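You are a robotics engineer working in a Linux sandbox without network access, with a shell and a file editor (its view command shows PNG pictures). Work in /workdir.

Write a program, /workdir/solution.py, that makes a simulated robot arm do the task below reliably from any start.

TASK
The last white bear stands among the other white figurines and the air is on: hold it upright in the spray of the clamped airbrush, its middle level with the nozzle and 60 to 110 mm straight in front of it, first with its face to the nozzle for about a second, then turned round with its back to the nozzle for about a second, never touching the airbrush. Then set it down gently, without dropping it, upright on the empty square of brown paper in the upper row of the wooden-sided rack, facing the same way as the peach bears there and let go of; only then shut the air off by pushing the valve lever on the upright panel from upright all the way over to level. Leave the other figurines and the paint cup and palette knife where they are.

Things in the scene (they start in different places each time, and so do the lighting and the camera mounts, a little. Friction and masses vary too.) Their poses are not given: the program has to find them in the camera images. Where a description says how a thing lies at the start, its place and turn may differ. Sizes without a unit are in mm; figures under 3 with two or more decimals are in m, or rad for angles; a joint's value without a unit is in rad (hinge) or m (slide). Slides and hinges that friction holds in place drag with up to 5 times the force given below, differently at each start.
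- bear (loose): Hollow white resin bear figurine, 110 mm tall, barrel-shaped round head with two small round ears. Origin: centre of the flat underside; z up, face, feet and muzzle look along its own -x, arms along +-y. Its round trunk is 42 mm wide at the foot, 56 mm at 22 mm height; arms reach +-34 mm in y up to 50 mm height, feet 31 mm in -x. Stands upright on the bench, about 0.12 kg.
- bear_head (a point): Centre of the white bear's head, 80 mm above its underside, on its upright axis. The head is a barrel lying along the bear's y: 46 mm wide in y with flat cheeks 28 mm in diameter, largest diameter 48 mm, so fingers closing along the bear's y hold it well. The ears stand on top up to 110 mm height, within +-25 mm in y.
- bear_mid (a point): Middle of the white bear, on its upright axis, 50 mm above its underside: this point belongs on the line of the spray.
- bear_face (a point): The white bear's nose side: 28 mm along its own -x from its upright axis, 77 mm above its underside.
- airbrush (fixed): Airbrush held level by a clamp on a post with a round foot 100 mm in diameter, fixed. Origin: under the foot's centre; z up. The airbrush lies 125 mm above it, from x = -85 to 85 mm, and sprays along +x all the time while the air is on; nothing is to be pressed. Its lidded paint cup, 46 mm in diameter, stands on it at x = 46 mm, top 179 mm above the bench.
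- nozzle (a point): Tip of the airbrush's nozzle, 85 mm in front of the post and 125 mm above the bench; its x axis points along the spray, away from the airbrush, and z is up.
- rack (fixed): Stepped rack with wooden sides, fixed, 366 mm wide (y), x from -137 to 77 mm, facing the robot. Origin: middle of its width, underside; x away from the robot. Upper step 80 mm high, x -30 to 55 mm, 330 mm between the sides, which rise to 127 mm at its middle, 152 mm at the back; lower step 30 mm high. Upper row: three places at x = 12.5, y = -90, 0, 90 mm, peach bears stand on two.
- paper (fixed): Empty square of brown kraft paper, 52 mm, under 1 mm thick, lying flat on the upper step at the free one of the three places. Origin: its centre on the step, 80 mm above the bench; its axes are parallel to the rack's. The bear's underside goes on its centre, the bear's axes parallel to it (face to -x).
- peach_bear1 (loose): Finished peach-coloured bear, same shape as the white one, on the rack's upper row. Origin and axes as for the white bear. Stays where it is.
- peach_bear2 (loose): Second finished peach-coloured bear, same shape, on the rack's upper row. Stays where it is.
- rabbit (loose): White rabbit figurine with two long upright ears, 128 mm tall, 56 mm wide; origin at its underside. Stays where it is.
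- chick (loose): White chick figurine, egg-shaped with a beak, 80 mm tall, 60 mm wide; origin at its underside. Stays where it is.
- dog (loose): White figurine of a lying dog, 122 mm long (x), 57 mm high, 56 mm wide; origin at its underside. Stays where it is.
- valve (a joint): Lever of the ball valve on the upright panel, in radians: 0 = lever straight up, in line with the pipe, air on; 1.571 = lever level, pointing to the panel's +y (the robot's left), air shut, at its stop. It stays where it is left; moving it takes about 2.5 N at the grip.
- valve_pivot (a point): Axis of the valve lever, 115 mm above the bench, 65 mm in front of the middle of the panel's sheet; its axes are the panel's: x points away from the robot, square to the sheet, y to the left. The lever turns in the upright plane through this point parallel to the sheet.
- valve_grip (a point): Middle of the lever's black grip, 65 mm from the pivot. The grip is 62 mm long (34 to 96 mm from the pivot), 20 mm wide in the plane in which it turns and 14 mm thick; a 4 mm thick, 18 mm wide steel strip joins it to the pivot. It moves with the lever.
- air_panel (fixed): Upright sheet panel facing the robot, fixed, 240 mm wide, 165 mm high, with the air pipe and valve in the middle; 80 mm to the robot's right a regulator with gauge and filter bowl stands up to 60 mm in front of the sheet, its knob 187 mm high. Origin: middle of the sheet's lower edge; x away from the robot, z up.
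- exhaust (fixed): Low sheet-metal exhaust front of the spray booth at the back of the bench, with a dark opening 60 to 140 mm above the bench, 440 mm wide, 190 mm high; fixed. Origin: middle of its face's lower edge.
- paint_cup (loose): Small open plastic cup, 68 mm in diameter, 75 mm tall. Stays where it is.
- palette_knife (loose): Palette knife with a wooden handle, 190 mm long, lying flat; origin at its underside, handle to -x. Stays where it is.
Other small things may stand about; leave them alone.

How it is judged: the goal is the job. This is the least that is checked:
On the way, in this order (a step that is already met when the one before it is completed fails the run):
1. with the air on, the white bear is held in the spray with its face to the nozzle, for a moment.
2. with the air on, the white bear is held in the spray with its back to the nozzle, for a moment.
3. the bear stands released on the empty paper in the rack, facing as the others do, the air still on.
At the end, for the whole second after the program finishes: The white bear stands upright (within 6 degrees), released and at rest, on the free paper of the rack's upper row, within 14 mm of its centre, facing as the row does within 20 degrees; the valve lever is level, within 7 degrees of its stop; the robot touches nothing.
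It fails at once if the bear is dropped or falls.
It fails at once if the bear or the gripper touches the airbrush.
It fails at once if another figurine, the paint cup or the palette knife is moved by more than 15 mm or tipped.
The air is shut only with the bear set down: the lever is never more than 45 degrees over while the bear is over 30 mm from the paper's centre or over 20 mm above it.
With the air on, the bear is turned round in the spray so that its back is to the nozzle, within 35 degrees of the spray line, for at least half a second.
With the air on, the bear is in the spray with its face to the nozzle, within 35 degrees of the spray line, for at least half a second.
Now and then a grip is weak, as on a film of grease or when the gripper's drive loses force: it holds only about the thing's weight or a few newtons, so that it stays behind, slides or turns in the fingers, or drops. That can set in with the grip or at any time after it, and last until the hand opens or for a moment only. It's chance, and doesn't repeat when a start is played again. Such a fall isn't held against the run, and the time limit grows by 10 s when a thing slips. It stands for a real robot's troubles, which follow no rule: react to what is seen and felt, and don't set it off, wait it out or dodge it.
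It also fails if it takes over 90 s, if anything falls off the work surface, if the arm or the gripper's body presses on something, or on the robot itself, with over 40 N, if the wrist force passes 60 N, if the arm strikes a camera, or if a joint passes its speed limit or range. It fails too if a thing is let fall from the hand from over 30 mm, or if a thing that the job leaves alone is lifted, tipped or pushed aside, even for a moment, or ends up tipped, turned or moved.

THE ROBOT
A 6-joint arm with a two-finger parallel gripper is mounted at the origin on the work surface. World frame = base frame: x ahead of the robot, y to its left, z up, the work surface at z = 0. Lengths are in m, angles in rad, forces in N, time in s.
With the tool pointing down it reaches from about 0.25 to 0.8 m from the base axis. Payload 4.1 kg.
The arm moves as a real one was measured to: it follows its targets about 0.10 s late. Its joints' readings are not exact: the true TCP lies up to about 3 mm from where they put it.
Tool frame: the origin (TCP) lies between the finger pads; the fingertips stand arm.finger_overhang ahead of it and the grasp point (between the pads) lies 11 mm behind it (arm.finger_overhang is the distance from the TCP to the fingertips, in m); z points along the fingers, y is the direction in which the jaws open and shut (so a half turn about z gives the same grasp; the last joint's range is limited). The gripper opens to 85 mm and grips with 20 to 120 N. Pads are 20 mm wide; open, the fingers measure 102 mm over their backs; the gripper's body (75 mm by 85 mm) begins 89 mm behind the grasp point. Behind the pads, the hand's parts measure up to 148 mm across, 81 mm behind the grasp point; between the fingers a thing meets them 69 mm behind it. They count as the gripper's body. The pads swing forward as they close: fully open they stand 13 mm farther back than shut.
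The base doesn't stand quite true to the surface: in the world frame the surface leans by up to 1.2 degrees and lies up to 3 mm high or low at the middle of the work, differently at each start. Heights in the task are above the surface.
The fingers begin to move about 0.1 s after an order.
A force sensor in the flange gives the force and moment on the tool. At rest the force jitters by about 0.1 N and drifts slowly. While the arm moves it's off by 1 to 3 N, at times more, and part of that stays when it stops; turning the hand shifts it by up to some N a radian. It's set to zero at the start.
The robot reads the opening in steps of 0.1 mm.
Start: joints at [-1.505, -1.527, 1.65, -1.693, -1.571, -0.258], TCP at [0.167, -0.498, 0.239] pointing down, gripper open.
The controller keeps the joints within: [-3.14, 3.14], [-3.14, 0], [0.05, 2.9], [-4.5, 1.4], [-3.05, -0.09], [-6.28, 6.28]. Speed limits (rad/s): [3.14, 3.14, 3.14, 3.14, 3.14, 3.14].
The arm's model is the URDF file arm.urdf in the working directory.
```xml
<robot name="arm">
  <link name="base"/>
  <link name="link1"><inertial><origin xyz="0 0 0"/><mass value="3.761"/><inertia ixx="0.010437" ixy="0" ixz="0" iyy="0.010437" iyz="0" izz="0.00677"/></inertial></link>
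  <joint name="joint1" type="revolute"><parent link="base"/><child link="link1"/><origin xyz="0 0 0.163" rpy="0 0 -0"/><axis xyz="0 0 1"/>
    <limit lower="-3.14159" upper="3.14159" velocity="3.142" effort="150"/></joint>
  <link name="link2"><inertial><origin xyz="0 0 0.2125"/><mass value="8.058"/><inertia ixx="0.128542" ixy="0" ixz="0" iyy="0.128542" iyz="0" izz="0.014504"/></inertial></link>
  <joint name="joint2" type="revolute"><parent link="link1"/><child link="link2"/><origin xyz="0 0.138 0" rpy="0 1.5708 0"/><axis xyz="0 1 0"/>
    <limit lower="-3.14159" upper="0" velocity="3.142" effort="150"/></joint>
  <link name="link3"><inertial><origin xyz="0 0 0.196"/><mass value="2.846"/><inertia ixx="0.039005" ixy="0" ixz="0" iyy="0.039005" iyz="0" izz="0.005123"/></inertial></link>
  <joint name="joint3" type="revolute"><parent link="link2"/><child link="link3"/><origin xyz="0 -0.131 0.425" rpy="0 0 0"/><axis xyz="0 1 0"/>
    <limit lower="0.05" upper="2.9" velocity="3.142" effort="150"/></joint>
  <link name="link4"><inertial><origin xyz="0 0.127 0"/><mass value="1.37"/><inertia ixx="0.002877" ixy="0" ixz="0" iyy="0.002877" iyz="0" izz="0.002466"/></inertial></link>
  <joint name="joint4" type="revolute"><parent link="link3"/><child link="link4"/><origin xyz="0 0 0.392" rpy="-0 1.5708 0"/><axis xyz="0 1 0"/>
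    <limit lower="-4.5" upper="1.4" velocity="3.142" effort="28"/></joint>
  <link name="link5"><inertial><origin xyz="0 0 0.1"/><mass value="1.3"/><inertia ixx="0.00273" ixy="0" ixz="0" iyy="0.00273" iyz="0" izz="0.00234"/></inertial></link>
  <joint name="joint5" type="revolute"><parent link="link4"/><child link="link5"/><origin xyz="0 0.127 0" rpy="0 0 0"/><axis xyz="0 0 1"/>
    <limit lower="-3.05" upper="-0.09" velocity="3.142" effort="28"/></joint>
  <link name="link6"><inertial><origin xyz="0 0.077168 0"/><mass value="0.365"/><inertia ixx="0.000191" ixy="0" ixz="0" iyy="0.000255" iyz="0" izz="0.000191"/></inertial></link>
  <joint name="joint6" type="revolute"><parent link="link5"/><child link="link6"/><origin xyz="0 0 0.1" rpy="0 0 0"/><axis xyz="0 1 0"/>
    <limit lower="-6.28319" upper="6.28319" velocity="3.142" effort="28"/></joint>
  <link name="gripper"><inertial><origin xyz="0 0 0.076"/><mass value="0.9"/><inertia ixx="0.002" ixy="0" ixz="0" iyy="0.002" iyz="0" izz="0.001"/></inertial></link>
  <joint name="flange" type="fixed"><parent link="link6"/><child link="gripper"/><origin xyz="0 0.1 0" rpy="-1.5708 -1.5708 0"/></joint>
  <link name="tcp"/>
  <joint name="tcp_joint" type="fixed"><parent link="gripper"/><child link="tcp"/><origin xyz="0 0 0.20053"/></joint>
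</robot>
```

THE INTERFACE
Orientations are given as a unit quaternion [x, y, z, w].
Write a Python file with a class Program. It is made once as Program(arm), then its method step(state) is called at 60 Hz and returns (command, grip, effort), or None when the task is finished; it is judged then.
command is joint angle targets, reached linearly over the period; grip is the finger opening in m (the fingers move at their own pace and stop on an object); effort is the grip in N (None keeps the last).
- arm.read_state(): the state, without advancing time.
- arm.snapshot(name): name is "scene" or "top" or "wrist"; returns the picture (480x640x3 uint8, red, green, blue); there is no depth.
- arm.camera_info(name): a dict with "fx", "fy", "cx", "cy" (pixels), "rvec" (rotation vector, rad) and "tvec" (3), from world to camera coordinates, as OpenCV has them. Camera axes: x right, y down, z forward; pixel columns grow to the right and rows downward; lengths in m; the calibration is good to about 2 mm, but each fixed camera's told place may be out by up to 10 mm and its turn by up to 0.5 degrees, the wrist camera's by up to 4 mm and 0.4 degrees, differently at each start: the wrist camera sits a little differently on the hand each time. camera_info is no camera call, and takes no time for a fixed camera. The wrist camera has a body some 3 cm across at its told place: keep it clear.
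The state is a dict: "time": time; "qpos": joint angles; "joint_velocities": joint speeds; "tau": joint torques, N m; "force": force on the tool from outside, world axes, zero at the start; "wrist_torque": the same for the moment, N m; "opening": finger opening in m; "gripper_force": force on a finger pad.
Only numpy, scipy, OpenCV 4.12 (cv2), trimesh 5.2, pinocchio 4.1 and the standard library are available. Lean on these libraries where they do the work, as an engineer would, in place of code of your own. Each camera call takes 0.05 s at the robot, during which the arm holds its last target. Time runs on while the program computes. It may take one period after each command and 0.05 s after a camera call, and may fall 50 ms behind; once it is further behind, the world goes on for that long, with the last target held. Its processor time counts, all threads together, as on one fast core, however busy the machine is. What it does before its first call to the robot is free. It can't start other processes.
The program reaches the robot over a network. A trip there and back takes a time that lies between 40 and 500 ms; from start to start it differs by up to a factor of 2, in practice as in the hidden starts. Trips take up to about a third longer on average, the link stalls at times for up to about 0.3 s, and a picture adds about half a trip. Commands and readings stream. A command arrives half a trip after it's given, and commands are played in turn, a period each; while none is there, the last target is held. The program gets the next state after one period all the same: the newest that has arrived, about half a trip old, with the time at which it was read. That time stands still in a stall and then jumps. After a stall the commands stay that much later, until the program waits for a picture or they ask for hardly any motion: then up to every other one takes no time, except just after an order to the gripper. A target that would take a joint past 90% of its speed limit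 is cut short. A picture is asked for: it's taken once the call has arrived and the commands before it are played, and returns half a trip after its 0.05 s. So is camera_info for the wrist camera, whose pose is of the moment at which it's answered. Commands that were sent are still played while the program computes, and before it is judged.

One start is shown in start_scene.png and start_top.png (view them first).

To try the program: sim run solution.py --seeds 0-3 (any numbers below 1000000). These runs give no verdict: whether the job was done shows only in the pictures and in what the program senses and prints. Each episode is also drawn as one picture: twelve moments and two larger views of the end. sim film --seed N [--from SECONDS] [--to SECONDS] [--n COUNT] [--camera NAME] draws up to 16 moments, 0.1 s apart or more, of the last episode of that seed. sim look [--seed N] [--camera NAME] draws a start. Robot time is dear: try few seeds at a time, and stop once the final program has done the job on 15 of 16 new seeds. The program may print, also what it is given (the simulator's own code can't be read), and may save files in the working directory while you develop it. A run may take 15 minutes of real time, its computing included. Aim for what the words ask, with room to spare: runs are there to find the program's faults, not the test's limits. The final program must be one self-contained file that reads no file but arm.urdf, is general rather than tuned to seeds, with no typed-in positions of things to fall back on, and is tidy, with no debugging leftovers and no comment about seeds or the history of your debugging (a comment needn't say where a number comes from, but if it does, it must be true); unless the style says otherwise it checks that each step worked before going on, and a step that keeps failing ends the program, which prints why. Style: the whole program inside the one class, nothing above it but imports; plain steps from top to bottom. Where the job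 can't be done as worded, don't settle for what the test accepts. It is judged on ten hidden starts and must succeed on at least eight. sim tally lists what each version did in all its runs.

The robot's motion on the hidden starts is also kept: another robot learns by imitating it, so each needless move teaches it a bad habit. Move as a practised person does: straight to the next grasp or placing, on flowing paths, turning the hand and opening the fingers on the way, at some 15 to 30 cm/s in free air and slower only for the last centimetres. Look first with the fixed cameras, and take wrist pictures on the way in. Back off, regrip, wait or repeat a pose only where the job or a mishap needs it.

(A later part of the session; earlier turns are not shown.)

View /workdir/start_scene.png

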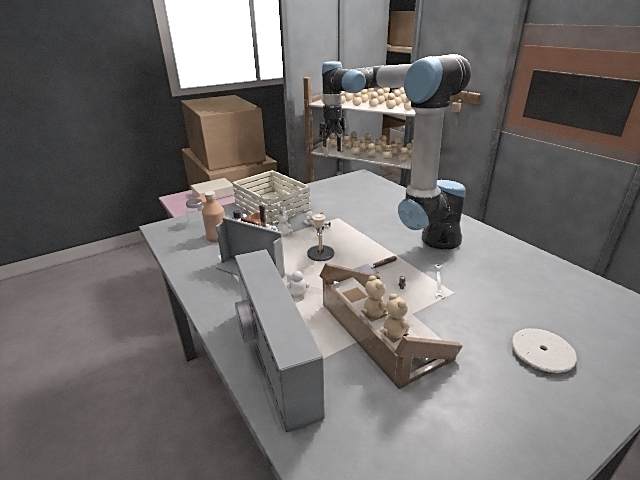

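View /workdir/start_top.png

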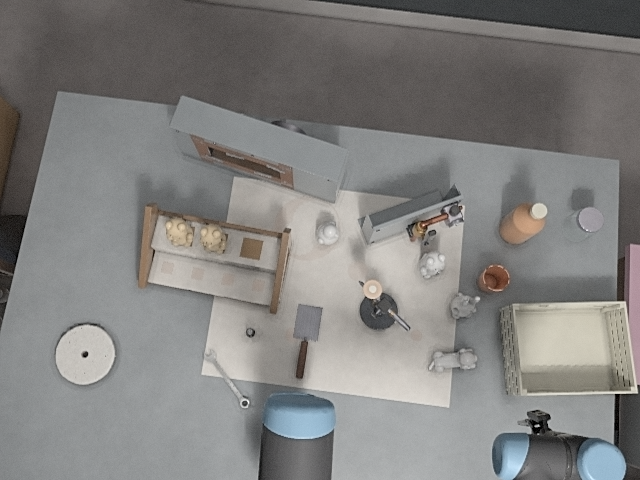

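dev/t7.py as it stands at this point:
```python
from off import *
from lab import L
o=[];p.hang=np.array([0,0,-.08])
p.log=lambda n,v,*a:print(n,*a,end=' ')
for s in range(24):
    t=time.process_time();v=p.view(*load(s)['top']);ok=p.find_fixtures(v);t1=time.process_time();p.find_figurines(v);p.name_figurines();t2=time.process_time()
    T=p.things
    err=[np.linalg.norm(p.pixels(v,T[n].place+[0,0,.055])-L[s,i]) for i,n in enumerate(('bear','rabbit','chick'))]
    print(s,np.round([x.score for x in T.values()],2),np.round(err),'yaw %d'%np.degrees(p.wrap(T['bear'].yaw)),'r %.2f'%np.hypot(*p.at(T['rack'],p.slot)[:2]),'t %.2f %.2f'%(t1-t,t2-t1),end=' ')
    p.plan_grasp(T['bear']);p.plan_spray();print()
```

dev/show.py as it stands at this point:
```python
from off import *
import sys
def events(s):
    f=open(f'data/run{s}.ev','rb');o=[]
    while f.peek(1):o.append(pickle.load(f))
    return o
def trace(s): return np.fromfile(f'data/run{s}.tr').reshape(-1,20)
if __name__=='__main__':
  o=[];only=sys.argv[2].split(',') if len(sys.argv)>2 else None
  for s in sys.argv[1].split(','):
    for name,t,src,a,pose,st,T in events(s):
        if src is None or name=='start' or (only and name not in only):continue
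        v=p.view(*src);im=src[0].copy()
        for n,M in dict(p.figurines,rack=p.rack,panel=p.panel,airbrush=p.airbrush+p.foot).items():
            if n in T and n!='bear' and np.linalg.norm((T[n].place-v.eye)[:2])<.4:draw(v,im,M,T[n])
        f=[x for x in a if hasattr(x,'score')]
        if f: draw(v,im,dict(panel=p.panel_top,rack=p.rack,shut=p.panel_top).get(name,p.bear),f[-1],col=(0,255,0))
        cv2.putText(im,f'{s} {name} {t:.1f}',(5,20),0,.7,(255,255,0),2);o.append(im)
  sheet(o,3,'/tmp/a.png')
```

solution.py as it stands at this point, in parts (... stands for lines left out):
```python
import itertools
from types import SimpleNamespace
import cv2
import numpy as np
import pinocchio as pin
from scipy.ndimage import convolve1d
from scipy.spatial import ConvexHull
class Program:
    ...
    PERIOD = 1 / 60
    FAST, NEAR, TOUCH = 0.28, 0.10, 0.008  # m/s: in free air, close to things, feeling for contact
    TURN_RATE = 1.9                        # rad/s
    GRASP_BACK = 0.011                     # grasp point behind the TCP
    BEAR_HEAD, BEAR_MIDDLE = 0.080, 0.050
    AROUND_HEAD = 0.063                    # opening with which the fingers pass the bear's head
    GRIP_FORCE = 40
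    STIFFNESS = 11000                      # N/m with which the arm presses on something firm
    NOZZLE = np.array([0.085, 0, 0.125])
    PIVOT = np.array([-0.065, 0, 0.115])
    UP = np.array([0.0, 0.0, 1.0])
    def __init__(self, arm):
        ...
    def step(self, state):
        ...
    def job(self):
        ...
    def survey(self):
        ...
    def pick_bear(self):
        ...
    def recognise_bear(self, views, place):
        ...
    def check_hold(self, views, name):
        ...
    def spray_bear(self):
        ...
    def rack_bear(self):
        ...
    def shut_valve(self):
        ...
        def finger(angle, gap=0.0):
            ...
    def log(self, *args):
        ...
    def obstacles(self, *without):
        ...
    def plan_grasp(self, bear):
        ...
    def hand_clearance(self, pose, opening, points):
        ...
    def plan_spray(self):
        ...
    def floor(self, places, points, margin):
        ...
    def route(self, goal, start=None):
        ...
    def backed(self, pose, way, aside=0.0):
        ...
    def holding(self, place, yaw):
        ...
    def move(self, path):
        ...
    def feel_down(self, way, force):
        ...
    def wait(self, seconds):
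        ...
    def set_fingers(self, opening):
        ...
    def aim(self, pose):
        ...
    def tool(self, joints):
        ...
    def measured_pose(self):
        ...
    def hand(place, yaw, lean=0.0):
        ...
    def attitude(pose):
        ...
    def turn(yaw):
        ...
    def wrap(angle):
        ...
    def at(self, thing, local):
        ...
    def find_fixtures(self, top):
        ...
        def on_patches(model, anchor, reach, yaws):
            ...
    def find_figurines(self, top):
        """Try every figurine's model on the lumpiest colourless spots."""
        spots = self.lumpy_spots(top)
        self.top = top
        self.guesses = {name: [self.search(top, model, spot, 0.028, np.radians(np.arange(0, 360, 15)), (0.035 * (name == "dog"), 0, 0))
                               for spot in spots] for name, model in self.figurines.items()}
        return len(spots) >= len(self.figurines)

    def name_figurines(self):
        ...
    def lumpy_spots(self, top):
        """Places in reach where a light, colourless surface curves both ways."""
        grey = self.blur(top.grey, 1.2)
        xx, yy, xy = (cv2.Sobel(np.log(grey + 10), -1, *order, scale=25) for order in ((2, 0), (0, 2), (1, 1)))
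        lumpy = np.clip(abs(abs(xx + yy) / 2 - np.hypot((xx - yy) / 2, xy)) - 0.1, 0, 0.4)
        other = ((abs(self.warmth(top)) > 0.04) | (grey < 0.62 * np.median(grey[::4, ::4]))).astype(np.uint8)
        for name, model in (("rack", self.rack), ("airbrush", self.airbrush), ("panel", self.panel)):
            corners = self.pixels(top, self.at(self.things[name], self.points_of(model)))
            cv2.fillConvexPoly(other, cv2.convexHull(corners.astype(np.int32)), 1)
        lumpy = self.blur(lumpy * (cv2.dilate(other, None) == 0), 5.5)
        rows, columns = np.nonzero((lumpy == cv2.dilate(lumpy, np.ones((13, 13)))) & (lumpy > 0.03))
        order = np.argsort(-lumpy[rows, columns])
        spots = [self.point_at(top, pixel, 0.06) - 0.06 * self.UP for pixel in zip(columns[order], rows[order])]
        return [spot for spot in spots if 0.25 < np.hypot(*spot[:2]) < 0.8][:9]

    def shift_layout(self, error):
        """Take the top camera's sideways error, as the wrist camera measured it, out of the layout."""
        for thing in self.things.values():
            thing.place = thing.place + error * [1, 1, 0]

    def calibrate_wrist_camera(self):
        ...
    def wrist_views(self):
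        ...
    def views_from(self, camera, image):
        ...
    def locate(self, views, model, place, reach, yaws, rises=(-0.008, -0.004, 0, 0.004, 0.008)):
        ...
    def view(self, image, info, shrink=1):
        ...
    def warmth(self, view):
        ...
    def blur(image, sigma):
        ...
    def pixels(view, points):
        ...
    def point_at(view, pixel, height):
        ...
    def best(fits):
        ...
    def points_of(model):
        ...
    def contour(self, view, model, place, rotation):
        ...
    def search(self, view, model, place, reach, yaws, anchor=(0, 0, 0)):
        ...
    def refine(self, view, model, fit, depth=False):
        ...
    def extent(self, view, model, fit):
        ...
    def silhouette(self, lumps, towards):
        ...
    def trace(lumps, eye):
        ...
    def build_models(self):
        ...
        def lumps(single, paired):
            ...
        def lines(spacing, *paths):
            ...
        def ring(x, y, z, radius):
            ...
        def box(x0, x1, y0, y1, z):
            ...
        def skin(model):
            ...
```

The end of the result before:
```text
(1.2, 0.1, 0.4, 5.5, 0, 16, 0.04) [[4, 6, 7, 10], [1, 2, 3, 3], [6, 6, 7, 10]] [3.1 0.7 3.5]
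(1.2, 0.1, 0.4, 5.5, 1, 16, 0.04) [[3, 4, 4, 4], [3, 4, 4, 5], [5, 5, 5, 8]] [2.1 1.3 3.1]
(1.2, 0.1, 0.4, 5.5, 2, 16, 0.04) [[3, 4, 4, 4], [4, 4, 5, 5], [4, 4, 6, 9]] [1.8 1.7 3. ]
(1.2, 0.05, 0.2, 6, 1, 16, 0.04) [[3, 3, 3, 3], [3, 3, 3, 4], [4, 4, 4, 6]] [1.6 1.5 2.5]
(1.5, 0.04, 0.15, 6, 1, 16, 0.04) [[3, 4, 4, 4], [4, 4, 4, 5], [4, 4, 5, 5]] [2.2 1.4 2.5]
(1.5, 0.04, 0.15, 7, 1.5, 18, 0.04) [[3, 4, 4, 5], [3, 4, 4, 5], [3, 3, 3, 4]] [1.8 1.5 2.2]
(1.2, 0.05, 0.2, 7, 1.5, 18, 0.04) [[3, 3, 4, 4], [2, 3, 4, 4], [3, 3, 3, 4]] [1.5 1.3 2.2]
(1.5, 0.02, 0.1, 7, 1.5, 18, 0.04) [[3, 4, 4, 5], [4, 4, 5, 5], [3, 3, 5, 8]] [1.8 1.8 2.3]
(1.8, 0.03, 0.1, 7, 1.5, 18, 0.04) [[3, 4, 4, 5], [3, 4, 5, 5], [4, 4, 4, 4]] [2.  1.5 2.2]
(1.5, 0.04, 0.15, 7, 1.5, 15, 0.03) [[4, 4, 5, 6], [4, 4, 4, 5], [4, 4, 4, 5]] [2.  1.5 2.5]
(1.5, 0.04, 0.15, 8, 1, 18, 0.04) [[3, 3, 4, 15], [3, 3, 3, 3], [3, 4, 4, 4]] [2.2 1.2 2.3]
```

```bash
cd /workdir; python3 - <<'E'
s=open('solution.py').read()
def sub(a,b,new):
    global s
    i=s.index(a);j=s.index(b,i);s=s[:i]+new+s[j:]
s=s.replace("np.hypot((xx - yy) / 2, xy)) - 0.1, 0, 0.4)","np.hypot((xx - yy) / 2, xy)) - 0.05, 0, 0.2) / 0.2")
sub("        lumpy = self.blur(lumpy *","    def shift_layout",'''        striped = cv2.magnitude(*cv2.split(self.blur(top.edges, 7)))
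        lumpy = self.blur(lumpy * (cv2.dilate(other, None) == 0), 7) - 1.5 * striped
        spots = []
        while len(spots) < 7:
            _, strength, _, pixel = cv2.minMaxLoc(lumpy)
            if strength <= 0:
                break
            cv2.circle(lumpy, pixel, 18, 0, -1)
            spot = self.point_at(top, np.array(pixel), 0.06) - 0.06 * self.UP
            if spot[0] > 0.2 and np.hypot(*spot[:2]) < 0.8:
                spots.append(spot)
        return spots

''')
s=s.replace("Places in reach where a light, colourless surface curves both ways.","Places in reach ahead of the robot where a light, colourless surface curves both ways.").replace("model, spot, 0.028,","model, spot, 0.03,")
open('solution.py','w').write(s)
E
cd dev; OMP_NUM_THREADS=1 python3 t7.py | cut -c1-72 | grep '^[0-9]'; cat > t17.py <<'E'
from show import *
o=[];p.hang=np.array([0,0,-.08]);p.log=lambda n,v,*a:print(*a,end=' ') if n=='spray' else 0
for s in range(24,48):
    im,ci=load(s)['top'];v=p.view(im,ci);p.find_fixtures(v);p.find_figurines(v);p.name_figurines();T=p.things
    g=p.plan_grasp(T['bear']);print(s,np.round([x.score for x in T.values()],2),'yaw %d lean %d room %.3f r %.2f'%(np.degrees(p.wrap(T['bear'].yaw)),np.degrees(g[4]),p.hand_clearance(g,.063,p.obstacles()),np.hypot(*p.at(T['rack'],p.slot)[:2])),end=' ');p.plan_spray();print()
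    b=cv2.resize(im,None,fx=2,fy=2,interpolation=cv2.INTER_CUBIC);b=np.clip((b-50.)*1.5,0,255).astype('u1')
    for n,col in zip(p.figurines,((255,0,0),(0,160,0),(0,0,255),(0,200,200))):cv2.circle(b,tuple(map(int,p.pixels(v,T[n].place+[0,0,.05])*2)),36,col,1)
    for n in('panel','airbrush'):draw(v,b,getattr(p,n),T[n],2,(255,255,0))
    o.append(b[370:700,560:1030])
sheet(o,4,'/tmp/b.png')
E
OMP_NUM_THREADS=1 python3 t17.py; python3 show.py 17,21 face,back,shut
```

View /tmp/b.png

View /tmp/a.png

```text
0 [0.91 0.76 0.99 0.55 0.45 0.56 0.6 ] [3. 4. 3.] yaw -18 r 0.68 t 0.24 
1 [0.9  0.71 0.95 0.61 0.56 0.61 0.53] [1. 4. 2.] yaw 34 r 0.70 t 0.15 0
2 [0.98 0.77 0.88 0.54 0.6  0.68 0.64] [2. 3. 3.] yaw -14 r 0.68 t 0.26 
3 [0.95 0.76 0.81 0.54 0.57 0.59 0.62] [3. 1. 2.] yaw 17 r 0.70 t 0.32 0
4 [0.82 0.86 0.86 0.54 0.34 0.59 0.42] [2. 3. 3.] yaw -12 r 0.56 t 0.23 
5 [0.94 0.67 0.98 0.58 0.54 0.66 0.6 ] [2. 2. 2.] yaw -3 r 0.68 t 0.22 0
6 [0.89 0.71 0.84 0.47 0.61 0.75 0.39] [1. 3. 0.] yaw 6 r 0.57 t 0.21 0.
7 [0.94 0.83 0.89 0.6  0.32 0.56 0.61] [  3. 141. 143.] yaw -6 r 0.66 t 
8 [0.9  0.89 0.97 0.5  0.39 0.53 0.52] [  2. 135. 137.] yaw 31 r 0.61 t 
9 [0.9  0.75 0.9  0.52 0.64 0.6  0.51] [3. 2. 0.] yaw 28 r 0.71 t 0.21 0
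10 [0.86 0.72 0.95 0.57 0.49 0.57 0.47] [2. 3. 1.] yaw -9 r 0.59 t 0.22 
11 [0.76 0.84 0.91 0.47 0.39 0.67 0.48] [1. 3. 1.] yaw -12 r 0.68 t 0.26
12 [0.91 0.67 0.86 0.4  0.4  0.54 0.39] [2. 5. 2.] yaw -32 r 0.63 t 0.27
13 [1.09 0.77 0.89 0.53 0.49 0.74 0.58] [2. 4. 2.] yaw -5 r 0.64 t 0.29 
14 [0.91 0.7  0.74 0.51 0.41 0.74 0.49] [3. 3. 1.] yaw 32 r 0.69 t 0.34 
15 [0.98 0.59 0.81 0.53 0.29 0.63 0.47] [2. 9. 4.] yaw -15 r 0.58 t 0.30
16 [0.85 0.72 0.87 0.44 0.37 0.59 0.35] [2. 3. 3.] yaw 2 r 0.63 t 0.25 0
17 [0.97 0.79 1.06 0.53 0.72 0.67 0.48] [2. 3. 3.] yaw 0 r 0.61 t 0.30 0
18 [0.84 0.66 0.96 0.44 0.42 0.5  0.55] [2. 3. 2.] yaw -6 r 0.68 t 0.28 
19 [0.82 0.71 0.88 0.39 0.37 0.58 0.39] [3. 3. 1.] yaw -36 r 0.61 t 0.32
20 [0.79 0.74 0.92 0.5  0.36 0.51 0.6 ] [2. 2. 2.] yaw 15 r 0.64 t 0.19 
21 [1.01 0.77 0.84 0.59 0.32 0.67 0.52] [4. 2. 4.] yaw -12 r 0.63 t 0.34
22 [0.95 0.8  0.88 0.5  0.44 0.8  0.56] [1. 3. 3.] yaw 18 r 0.62 t 0.21 
23 [0.82 0.71 0.77 0.56 0.43 0.65 0.52] [2. 5. 1.] yaw -14 r 0.55 t 0.20
24 [1.   0.71 0.92 0.49 0.56 0.58 0.69] yaw 9 lean 0 room 0.040 r 0.56 [ 0.064 -0.018  0.   ] 0.0 True The spray line is obstructed: the bear is held 18 mm off it.

25 [0.84 0.67 0.75 0.44 0.3  0.87 0.27] yaw 1 lean 0 room 0.046 r 0.69 [ 0.085 -0.     0.   ] 0.0 False 
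26 [0.78 0.74 0.94 0.59 0.55 0.61 0.52] yaw 22 lean -12 room 0.014 r 0.67 [ 0.079 -0.     0.   ] 0.0 False 
27 [0.97 0.71 0.93 0.59 0.43 0.65 0.39] yaw 2 lean -6 room 0.021 r 0.57 [ 0.085 -0.     0.   ] 0.0 False 
28 [1.   0.8  0.79 0.66 0.33 0.63 0.49] yaw -14 lean -12 room 0.008 r 0.68 [ 0.085 -0.     0.   ] 0.0 False 
29 [0.84 0.84 0.88 0.44 0.57 0.7  0.45] yaw -3 lean 0 room 0.056 r 0.62 [ 0.085 -0.     0.   ] 0.0 False 
30 [0.73 0.7  0.92 0.34 0.42 0.57 0.27] yaw 18 lean 0 room 0.033 r 0.66 [ 0.085 -0.     0.   ] 0.0 False 
31 [0.89 0.78 0.95 0.47 0.49 0.63 0.54] yaw 14 lean 0 room 0.051 r 0.65 [ 0.064 -0.     0.   ] 0.0006800772785558323 True 
32 [0.99 0.75 0.87 0.51 0.45 0.63 0.45] yaw 0 lean 0 room 0.025 r 0.67 [ 0.07 -0.    0.  ] 0.0 False 
33 [0.9  0.74 0.93 0.51 0.62 0.61 0.46] yaw -2 lean 0 room 0.016 r 0.67 [ 0.07 -0.    0.  ] 0.0 False 
34 [0.87 0.68 0.74 0.42 0.36 0.65 0.36] yaw 71 lean -6 room 0.018 r 0.63 [ 0.064 -0.03   0.   ] 0.0 True The spray line is obstructed: the bear is held 30 mm off it.

35 [0.81 0.75 0.9  0.49 0.58 0.81 0.51] yaw 31 lean 0 room 0.025 r 0.58 [ 0.085 -0.     0.   ] 0.0 False 
36 [1.09 0.71 0.86 0.47 0.44 0.67 0.39] yaw 4 lean 0 room 0.039 r 0.55 [ 0.085 -0.     0.   ] 0.0 False 
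37 [0.93 0.74 0.93 0.54 0.47 0.58 0.53] yaw 20 lean 0 room 0.034 r 0.67 [ 0.085 -0.     0.   ] 0.0 False 
38 [0.83 0.66 0.72 0.41 0.35 0.66 0.54] yaw 20 lean 0 room 0.045 r 0.65 [ 0.085 -0.     0.   ] 0.0 False 
39 [0.9  0.67 0.82 0.57 0.35 0.66 0.59] yaw 0 lean 0 room 0.014 r 0.71 [ 0.085 -0.     0.   ] 0.0 False 
40 [0.87 0.77 0.93 0.53 0.34 0.53 0.48] yaw -14 lean -6 room 0.016 r 0.70 [ 0.085 -0.     0.   ] 0.0 False 
41 [0.94 0.74 0.86 0.48 0.46 0.53 0.45] yaw 27 lean 0 room 0.018 r 0.64 [ 0.085 -0.     0.   ] 0.0 False 
42 [1.01 0.7  0.78 0.58 0.37 0.56 0.54] yaw 21 lean 0 room 0.014 r 0.59 [ 0.085 -0.     0.   ] 0.0 False 
43 [0.93 0.65 1.04 0.51 0.53 0.69 0.6 ] yaw 29 lean 0 room 0.024 r 0.58 [ 0.085 -0.     0.   ] 0.0 False 
44 [0.83 0.76 0.87 0.48 0.49 0.7  0.49] yaw 36 lean 0 room 0.036 r 0.64 [ 0.085 -0.     0.   ] 0.0 False 
45 [0.85 0.75 0.92 0.46 0.35 0.69 0.57] yaw 29 lean 0 room 0.036 r 0.66 [ 0.064 -0.     0.   ] 0.0 False 
46 [0.85 0.7  0.94 0.5  0.45 0.61 0.49] yaw 21 lean -29 room 0.004 r 0.65 [ 0.085 -0.     0.   ] 0.0 False 
47 [1.06 0.72 0.91 0.46 0.5  0.52 0.46] yaw -11 lean 0 room 0.025 r 0.66 [ 0.085 -0.     0.   ] 0.0 False
```

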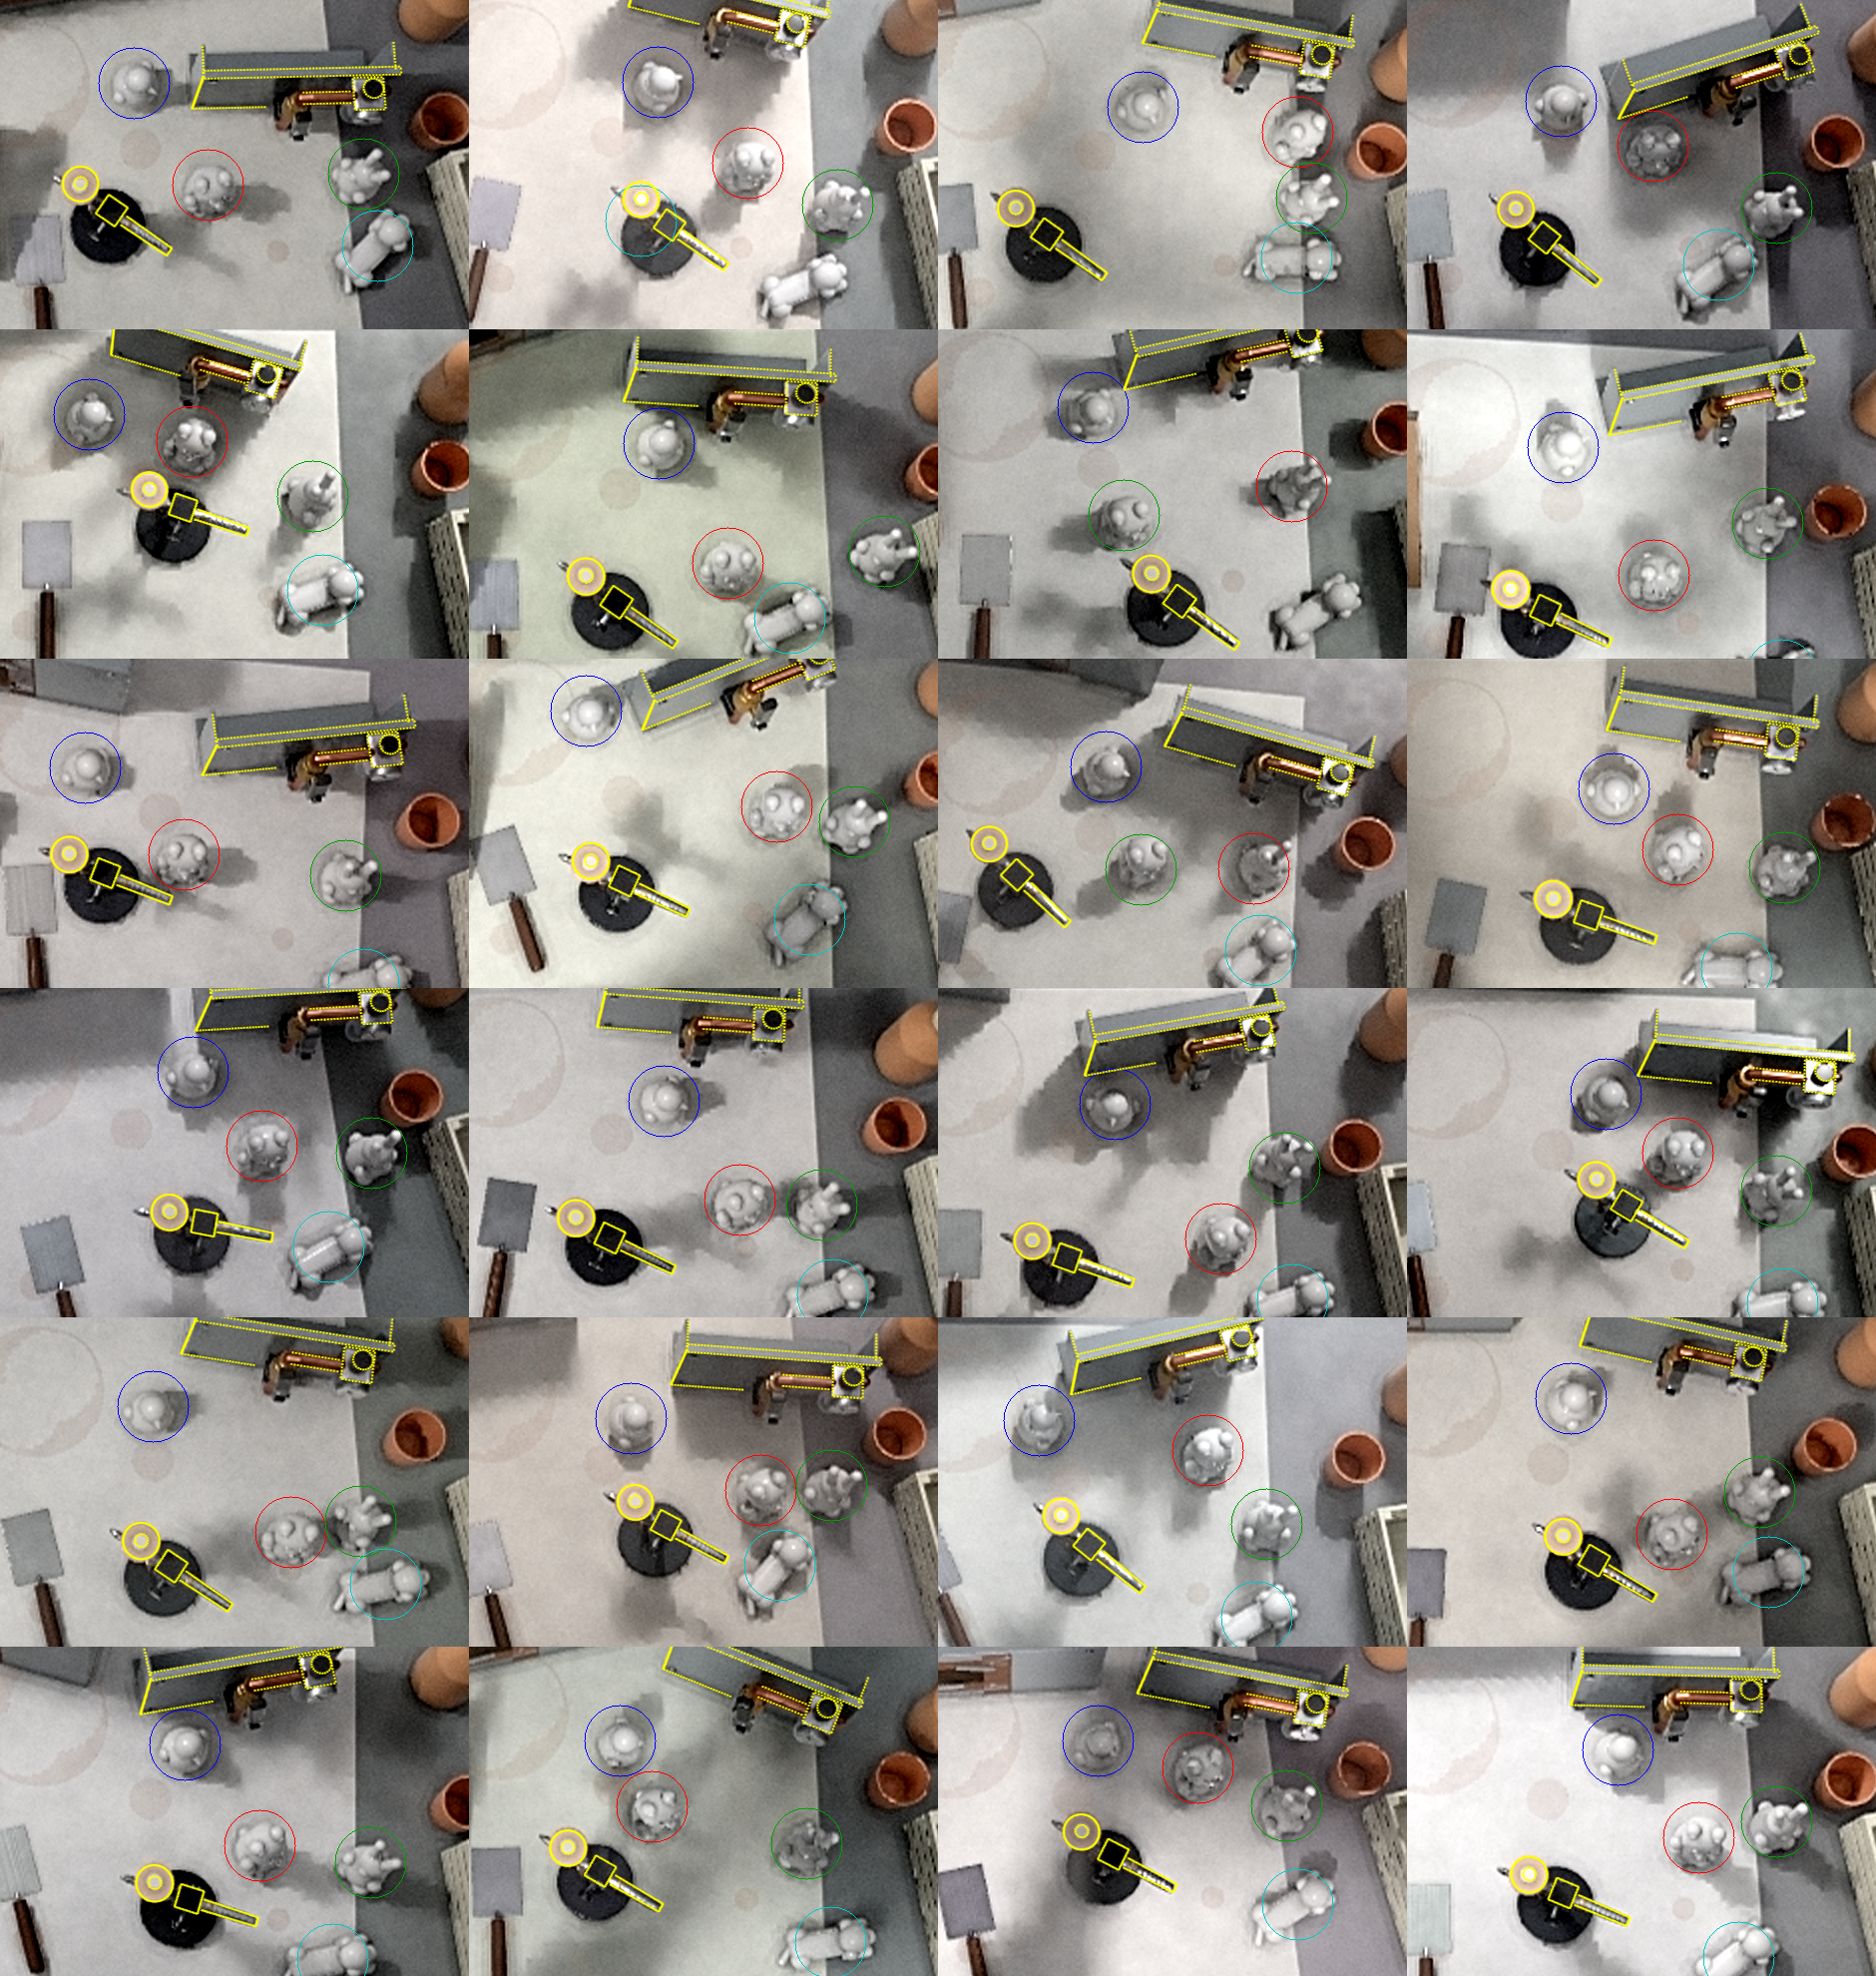

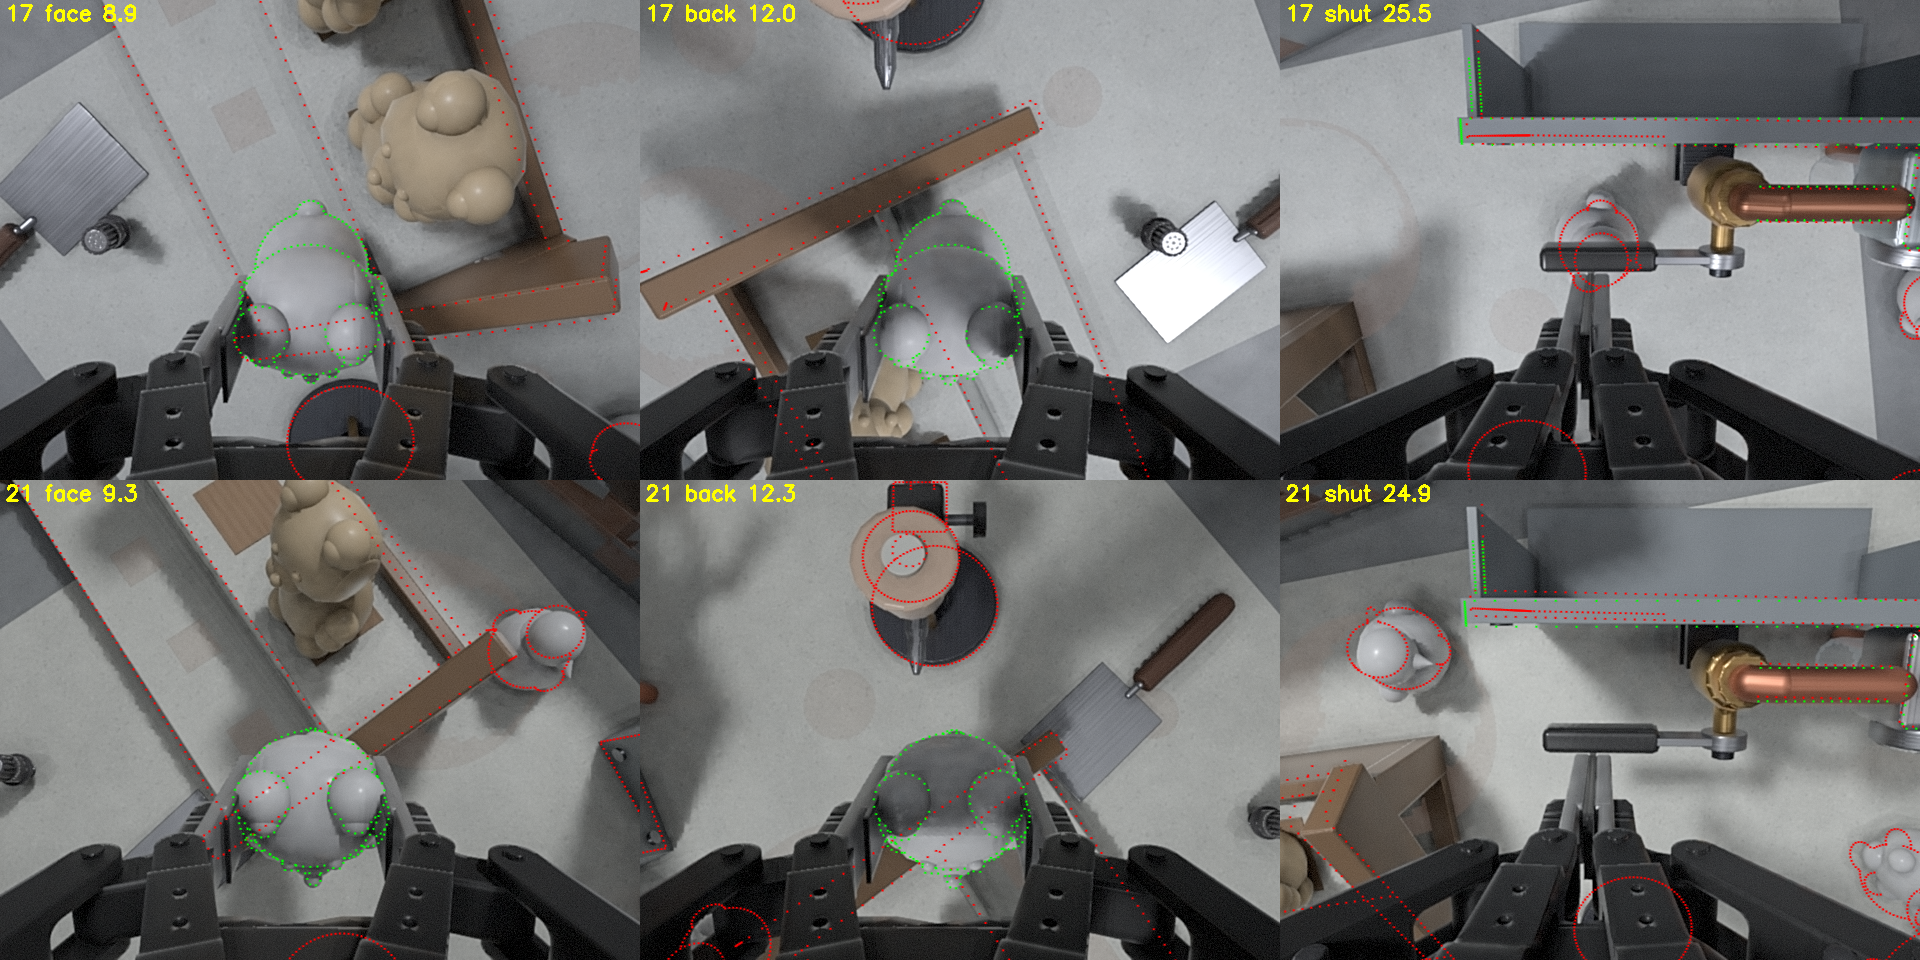

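```bash
cd /workdir/dev; cat > tune3.py <<'E'
from show import *
S=pickle.load(open('data/scan0.pkl','rb'))
nm=sys.argv[1];M0=p.figurines[nm];ns={'rabbit':4,'chick':3,'dog':3}[nm];n=ns+(len(M0)-ns)//2
pics=[((S[i][0],S[i][1]),events(0)[-1][6][nm].place) for i in(0,2,3,4,5,6,7)]
for s in (14,9,4,21,17,16,1,2):
    for name,t,src,a,pose,st,T in events(s):
        if name in('bear','panel','back','shut') and src:pics.append((src,T[nm].place))
D=[]
for src,pl in pics:
    V=[p.view(*src,k) for k in(3,1)];c=p.pixels(V[1],pl+[[0,0,0],[0,0,.12 if nm=='rabbit' else .07]])
    if not((c>[30,30]).all() and (c<[610,330]).all()):continue
    f=p.locate(V,M0,pl,.025,np.radians(np.arange(0,360,10)),[0]);D.append([V[1],f,src[0]])
print([round(float(d[1].score),2) for d in D]);D=[d for d in D if d[1].score>.33]
M=M0[:n]*1000
full=lambda M:np.vstack([M,M[ns:]*[1,-1,1,1,1,1]])/1000
for v,f,_ in D:v.b=p.blur(v.edges,1.2)
def sc(v,M,f,b):
    R=p.turn(f.yaw);P,w=p.contour(v,[p.trace(M,(v.eye-f.place)@R)],f.place,R)
    return cv2.remap(v.b if b else v.edges,p.pixels(v,(f.place+P)[None]).astype('f4'),None,cv2.INTER_LINEAR).ravel()@w.ravel()*(len(P)/200)**.6
tot=lambda M,b:np.mean([sc(v,full(M),f,b) for v,f,_ in D])
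for it in range(9):
    b=it<4;h=[3,2,1.5,1,1,1,.5,.5,.5][it];cur=tot(M,b)
    for a in range(len(M)):
        for j in range(6):
            if (a<ns and j==1) or (a==0 and j==0):continue
            for sg in(1,-1):
                Q=M.copy();Q[a,j]+=sg*h
                if Q[a,3:].min()<2.5:continue
                t=tot(Q,b)
                if t>cur+.0015:M,cur=Q,t;break
    for d in D:d[1]=p.refine(d[0],full(M),d[1])
print(M.round(1).tolist(),[round(float(d[1].score),2) for d in D]);o=[]
for v,f,im in D[:12]:
    im=cv2.resize(im,None,fx=2,fy=2,interpolation=cv2.INTER_CUBIC);im=np.clip((im-60.)*1.8,0,255).astype('u1');draw(v,im,full(M),f,2)
    o.append(cv2.getRectSubPix(im,(320,320),tuple(p.pixels(v,f.place+[0,0,.06])*2)))
while len(o)<12:o.append(o[0]*0)
sheet(o,6,f'/tmp/{nm}.png')
E
for n in rabbit chick; do OMP_NUM_THREADS=1 python3 tune3.py $n > /tmp/$n.txt & done; wait; cat /tmp/rabbit.txt /tmp/chick.txt; python3 -c "
import cv2,numpy as np;cv2.imwrite('/tmp/a.png',np.vstack([cv2.imread('/tmp/%s.png'%n) for n in('rabbit','chick')]))"
cat > t18.py <<'E'
from show import *
import itertools
p.hang=np.array([0,0,-.08])
for s in (17,21,24,34,31,4):
    v=p.view(*load(s)['top']);p.find_fixtures(v);p.find_figurines(v);p.name_figurines();T=p.things;b=T['airbrush'];st=p.NOZZLE-[0,0,.05]
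    print(s,'d=85 in rack frame',((p.at(b,st+[.085,0,0])-T['rack'].place)@p.turn(T['rack'].yaw)).round(3),np.degrees(b.yaw-T['rack'].yaw).round())
    pts=p.obstacles('airbrush');pts=pts[np.linalg.norm(pts[:,:2]-p.at(b,st+[.085,0,0])[:2],axis=1)<.15]
    flat=np.array(list(itertools.product(np.arange(.044,.109,.002),np.arange(-.03,.031,.002),[0])));pl=p.at(b,st+flat)
    for m in(.007,.003,0):
        rise=np.maximum(p.floor(pl,pts,m)-.08-pl[:,2],0);short=np.maximum(.062-flat[:,0],0)
        r=[]
        for w in(100,1.8):
            i=np.argmin(np.sqrt(flat[:,1]**2+rise**2+(w*short)**2));r.append(np.round(1e3*np.r_[flat[i,:2],rise[i]]))
        print('  margin',m,*r)
E
OMP_NUM_THREADS=1 python3 t18.py
```

View /tmp/a.png

```text
[0.47, 0.48, 0.36, 0.5, 0.21, 0.34, 0.34, 0.46, 0.47, 0.26, 0.42, 0.52]
[[0.0, 0.0, 21.0, 27.5, 28.5, 32.5], [-1.5, 0.0, 71.0, 18.0, 19.5, 18.5], [-18.5, 0.0, 68.0, 5.0, 6.0, 5.0], [29.0, 0.0, 14.0, 7.0, 9.0, 8.0], [1.5, 10.0, 92.0, 6.5, 6.0, 14.0], [3.0, 14.0, 107.0, 6.5, 6.5, 17.0], [4.0, 14.0, 117.5, 6.5, 6.5, 11.0], [-12.0, 23.0, 36.0, 8.0, 8.0, 12.0], [-17.0, 15.0, 7.0, 12.0, 11.0, 7.0]] [0.85, 0.81, 0.54, 0.69, 0.42, 0.49, 0.84, 0.78, 0.78, 0.8]
[0.36, 0.53, 0.57, 0.34, 0.45, 0.6, 0.51, 0.55, 0.56, 0.36, 0.47, 0.58, 0.56, 0.71, 0.61, 0.61, 0.67, 0.38, 0.26, 0.7, 0.6, 0.49, 0.26, 0.57, 0.75, 0.54, 0.32, 0.57, 0.53]
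[[0.0, 0.0, 26.0, 28.0, 28.0, 31.0], [-2.0, 0.0, 63.0, 17.0, 17.0, 20.0], [-21.0, 0.0, 62.0, 7.0, 3.0, 3.0], [3.0, 26.0, 30.0, 10.0, 7.0, 12.0]] [0.35, 0.52, 0.56, 0.35, 0.4, 0.58, 0.59, 0.66, 0.58, 0.37, 0.43, 0.59, 0.56, 0.7, 0.64, 0.77, 0.67, 0.38, 0.72, 0.57, 0.5, 0.55, 0.73, 0.56, 0.71, 0.53]
17 d=85 in rack frame [-0.035 -0.137  0.075] 66.0
  margin 0.007 [88. 26. 12.] [88. 26. 12.]
  margin 0.003 [86. 20.  8.] [86. 20.  8.]
  margin 0 [86. 14.  5.] [86. 14.  5.]
21 d=85 in rack frame [-0.03  -0.177  0.075] 56.0
  margin 0.007 [62. 16. 35.] [58. 14. 35.]
  margin 0.003 [62. 12. 31.] [58. 14. 28.]
  margin 0 [62. 14. 25.] [58. 10. 25.]
24 d=85 in rack frame [ 0.028 -0.199  0.075] 55.0
  margin 0.007 [ 62. -14.   0.] [ 60. -10.   0.]
  margin 0.003 [62. -6.  0.] [60. -4.  0.]
  margin 0 [62. -2.  0.] [62. -2.  0.]
34 d=85 in rack frame [-0.031 -0.191  0.075] 48.0
  margin 0.007 [ 62. -26.   0.] [ 56. -20.   0.]
  margin 0.003 [ 62. -20.   0.] [ 58. -16.   0.]
  margin 0 [ 62. -16.   0.] [ 58. -12.   0.]
31 d=85 in rack frame [-0.101 -0.183  0.075] 65.0
  margin 0.007 [62.  0.  0.] [62.  0.  0.]
  margin 0.003 [62.  0.  0.] [62.  0.  0.]
  margin 0 [62.  0.  0.] [62.  0.  0.]
4 d=85 in rack frame [ 0.015 -0.215  0.075] 62.0
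  margin 0.007 [62.  0.  0.] [62.  0.  0.]
  margin 0.003 [62.  0.  0.] [62.  0.  0.]
  margin 0 [62.  0.  0.] [62.  0.  0.]
```

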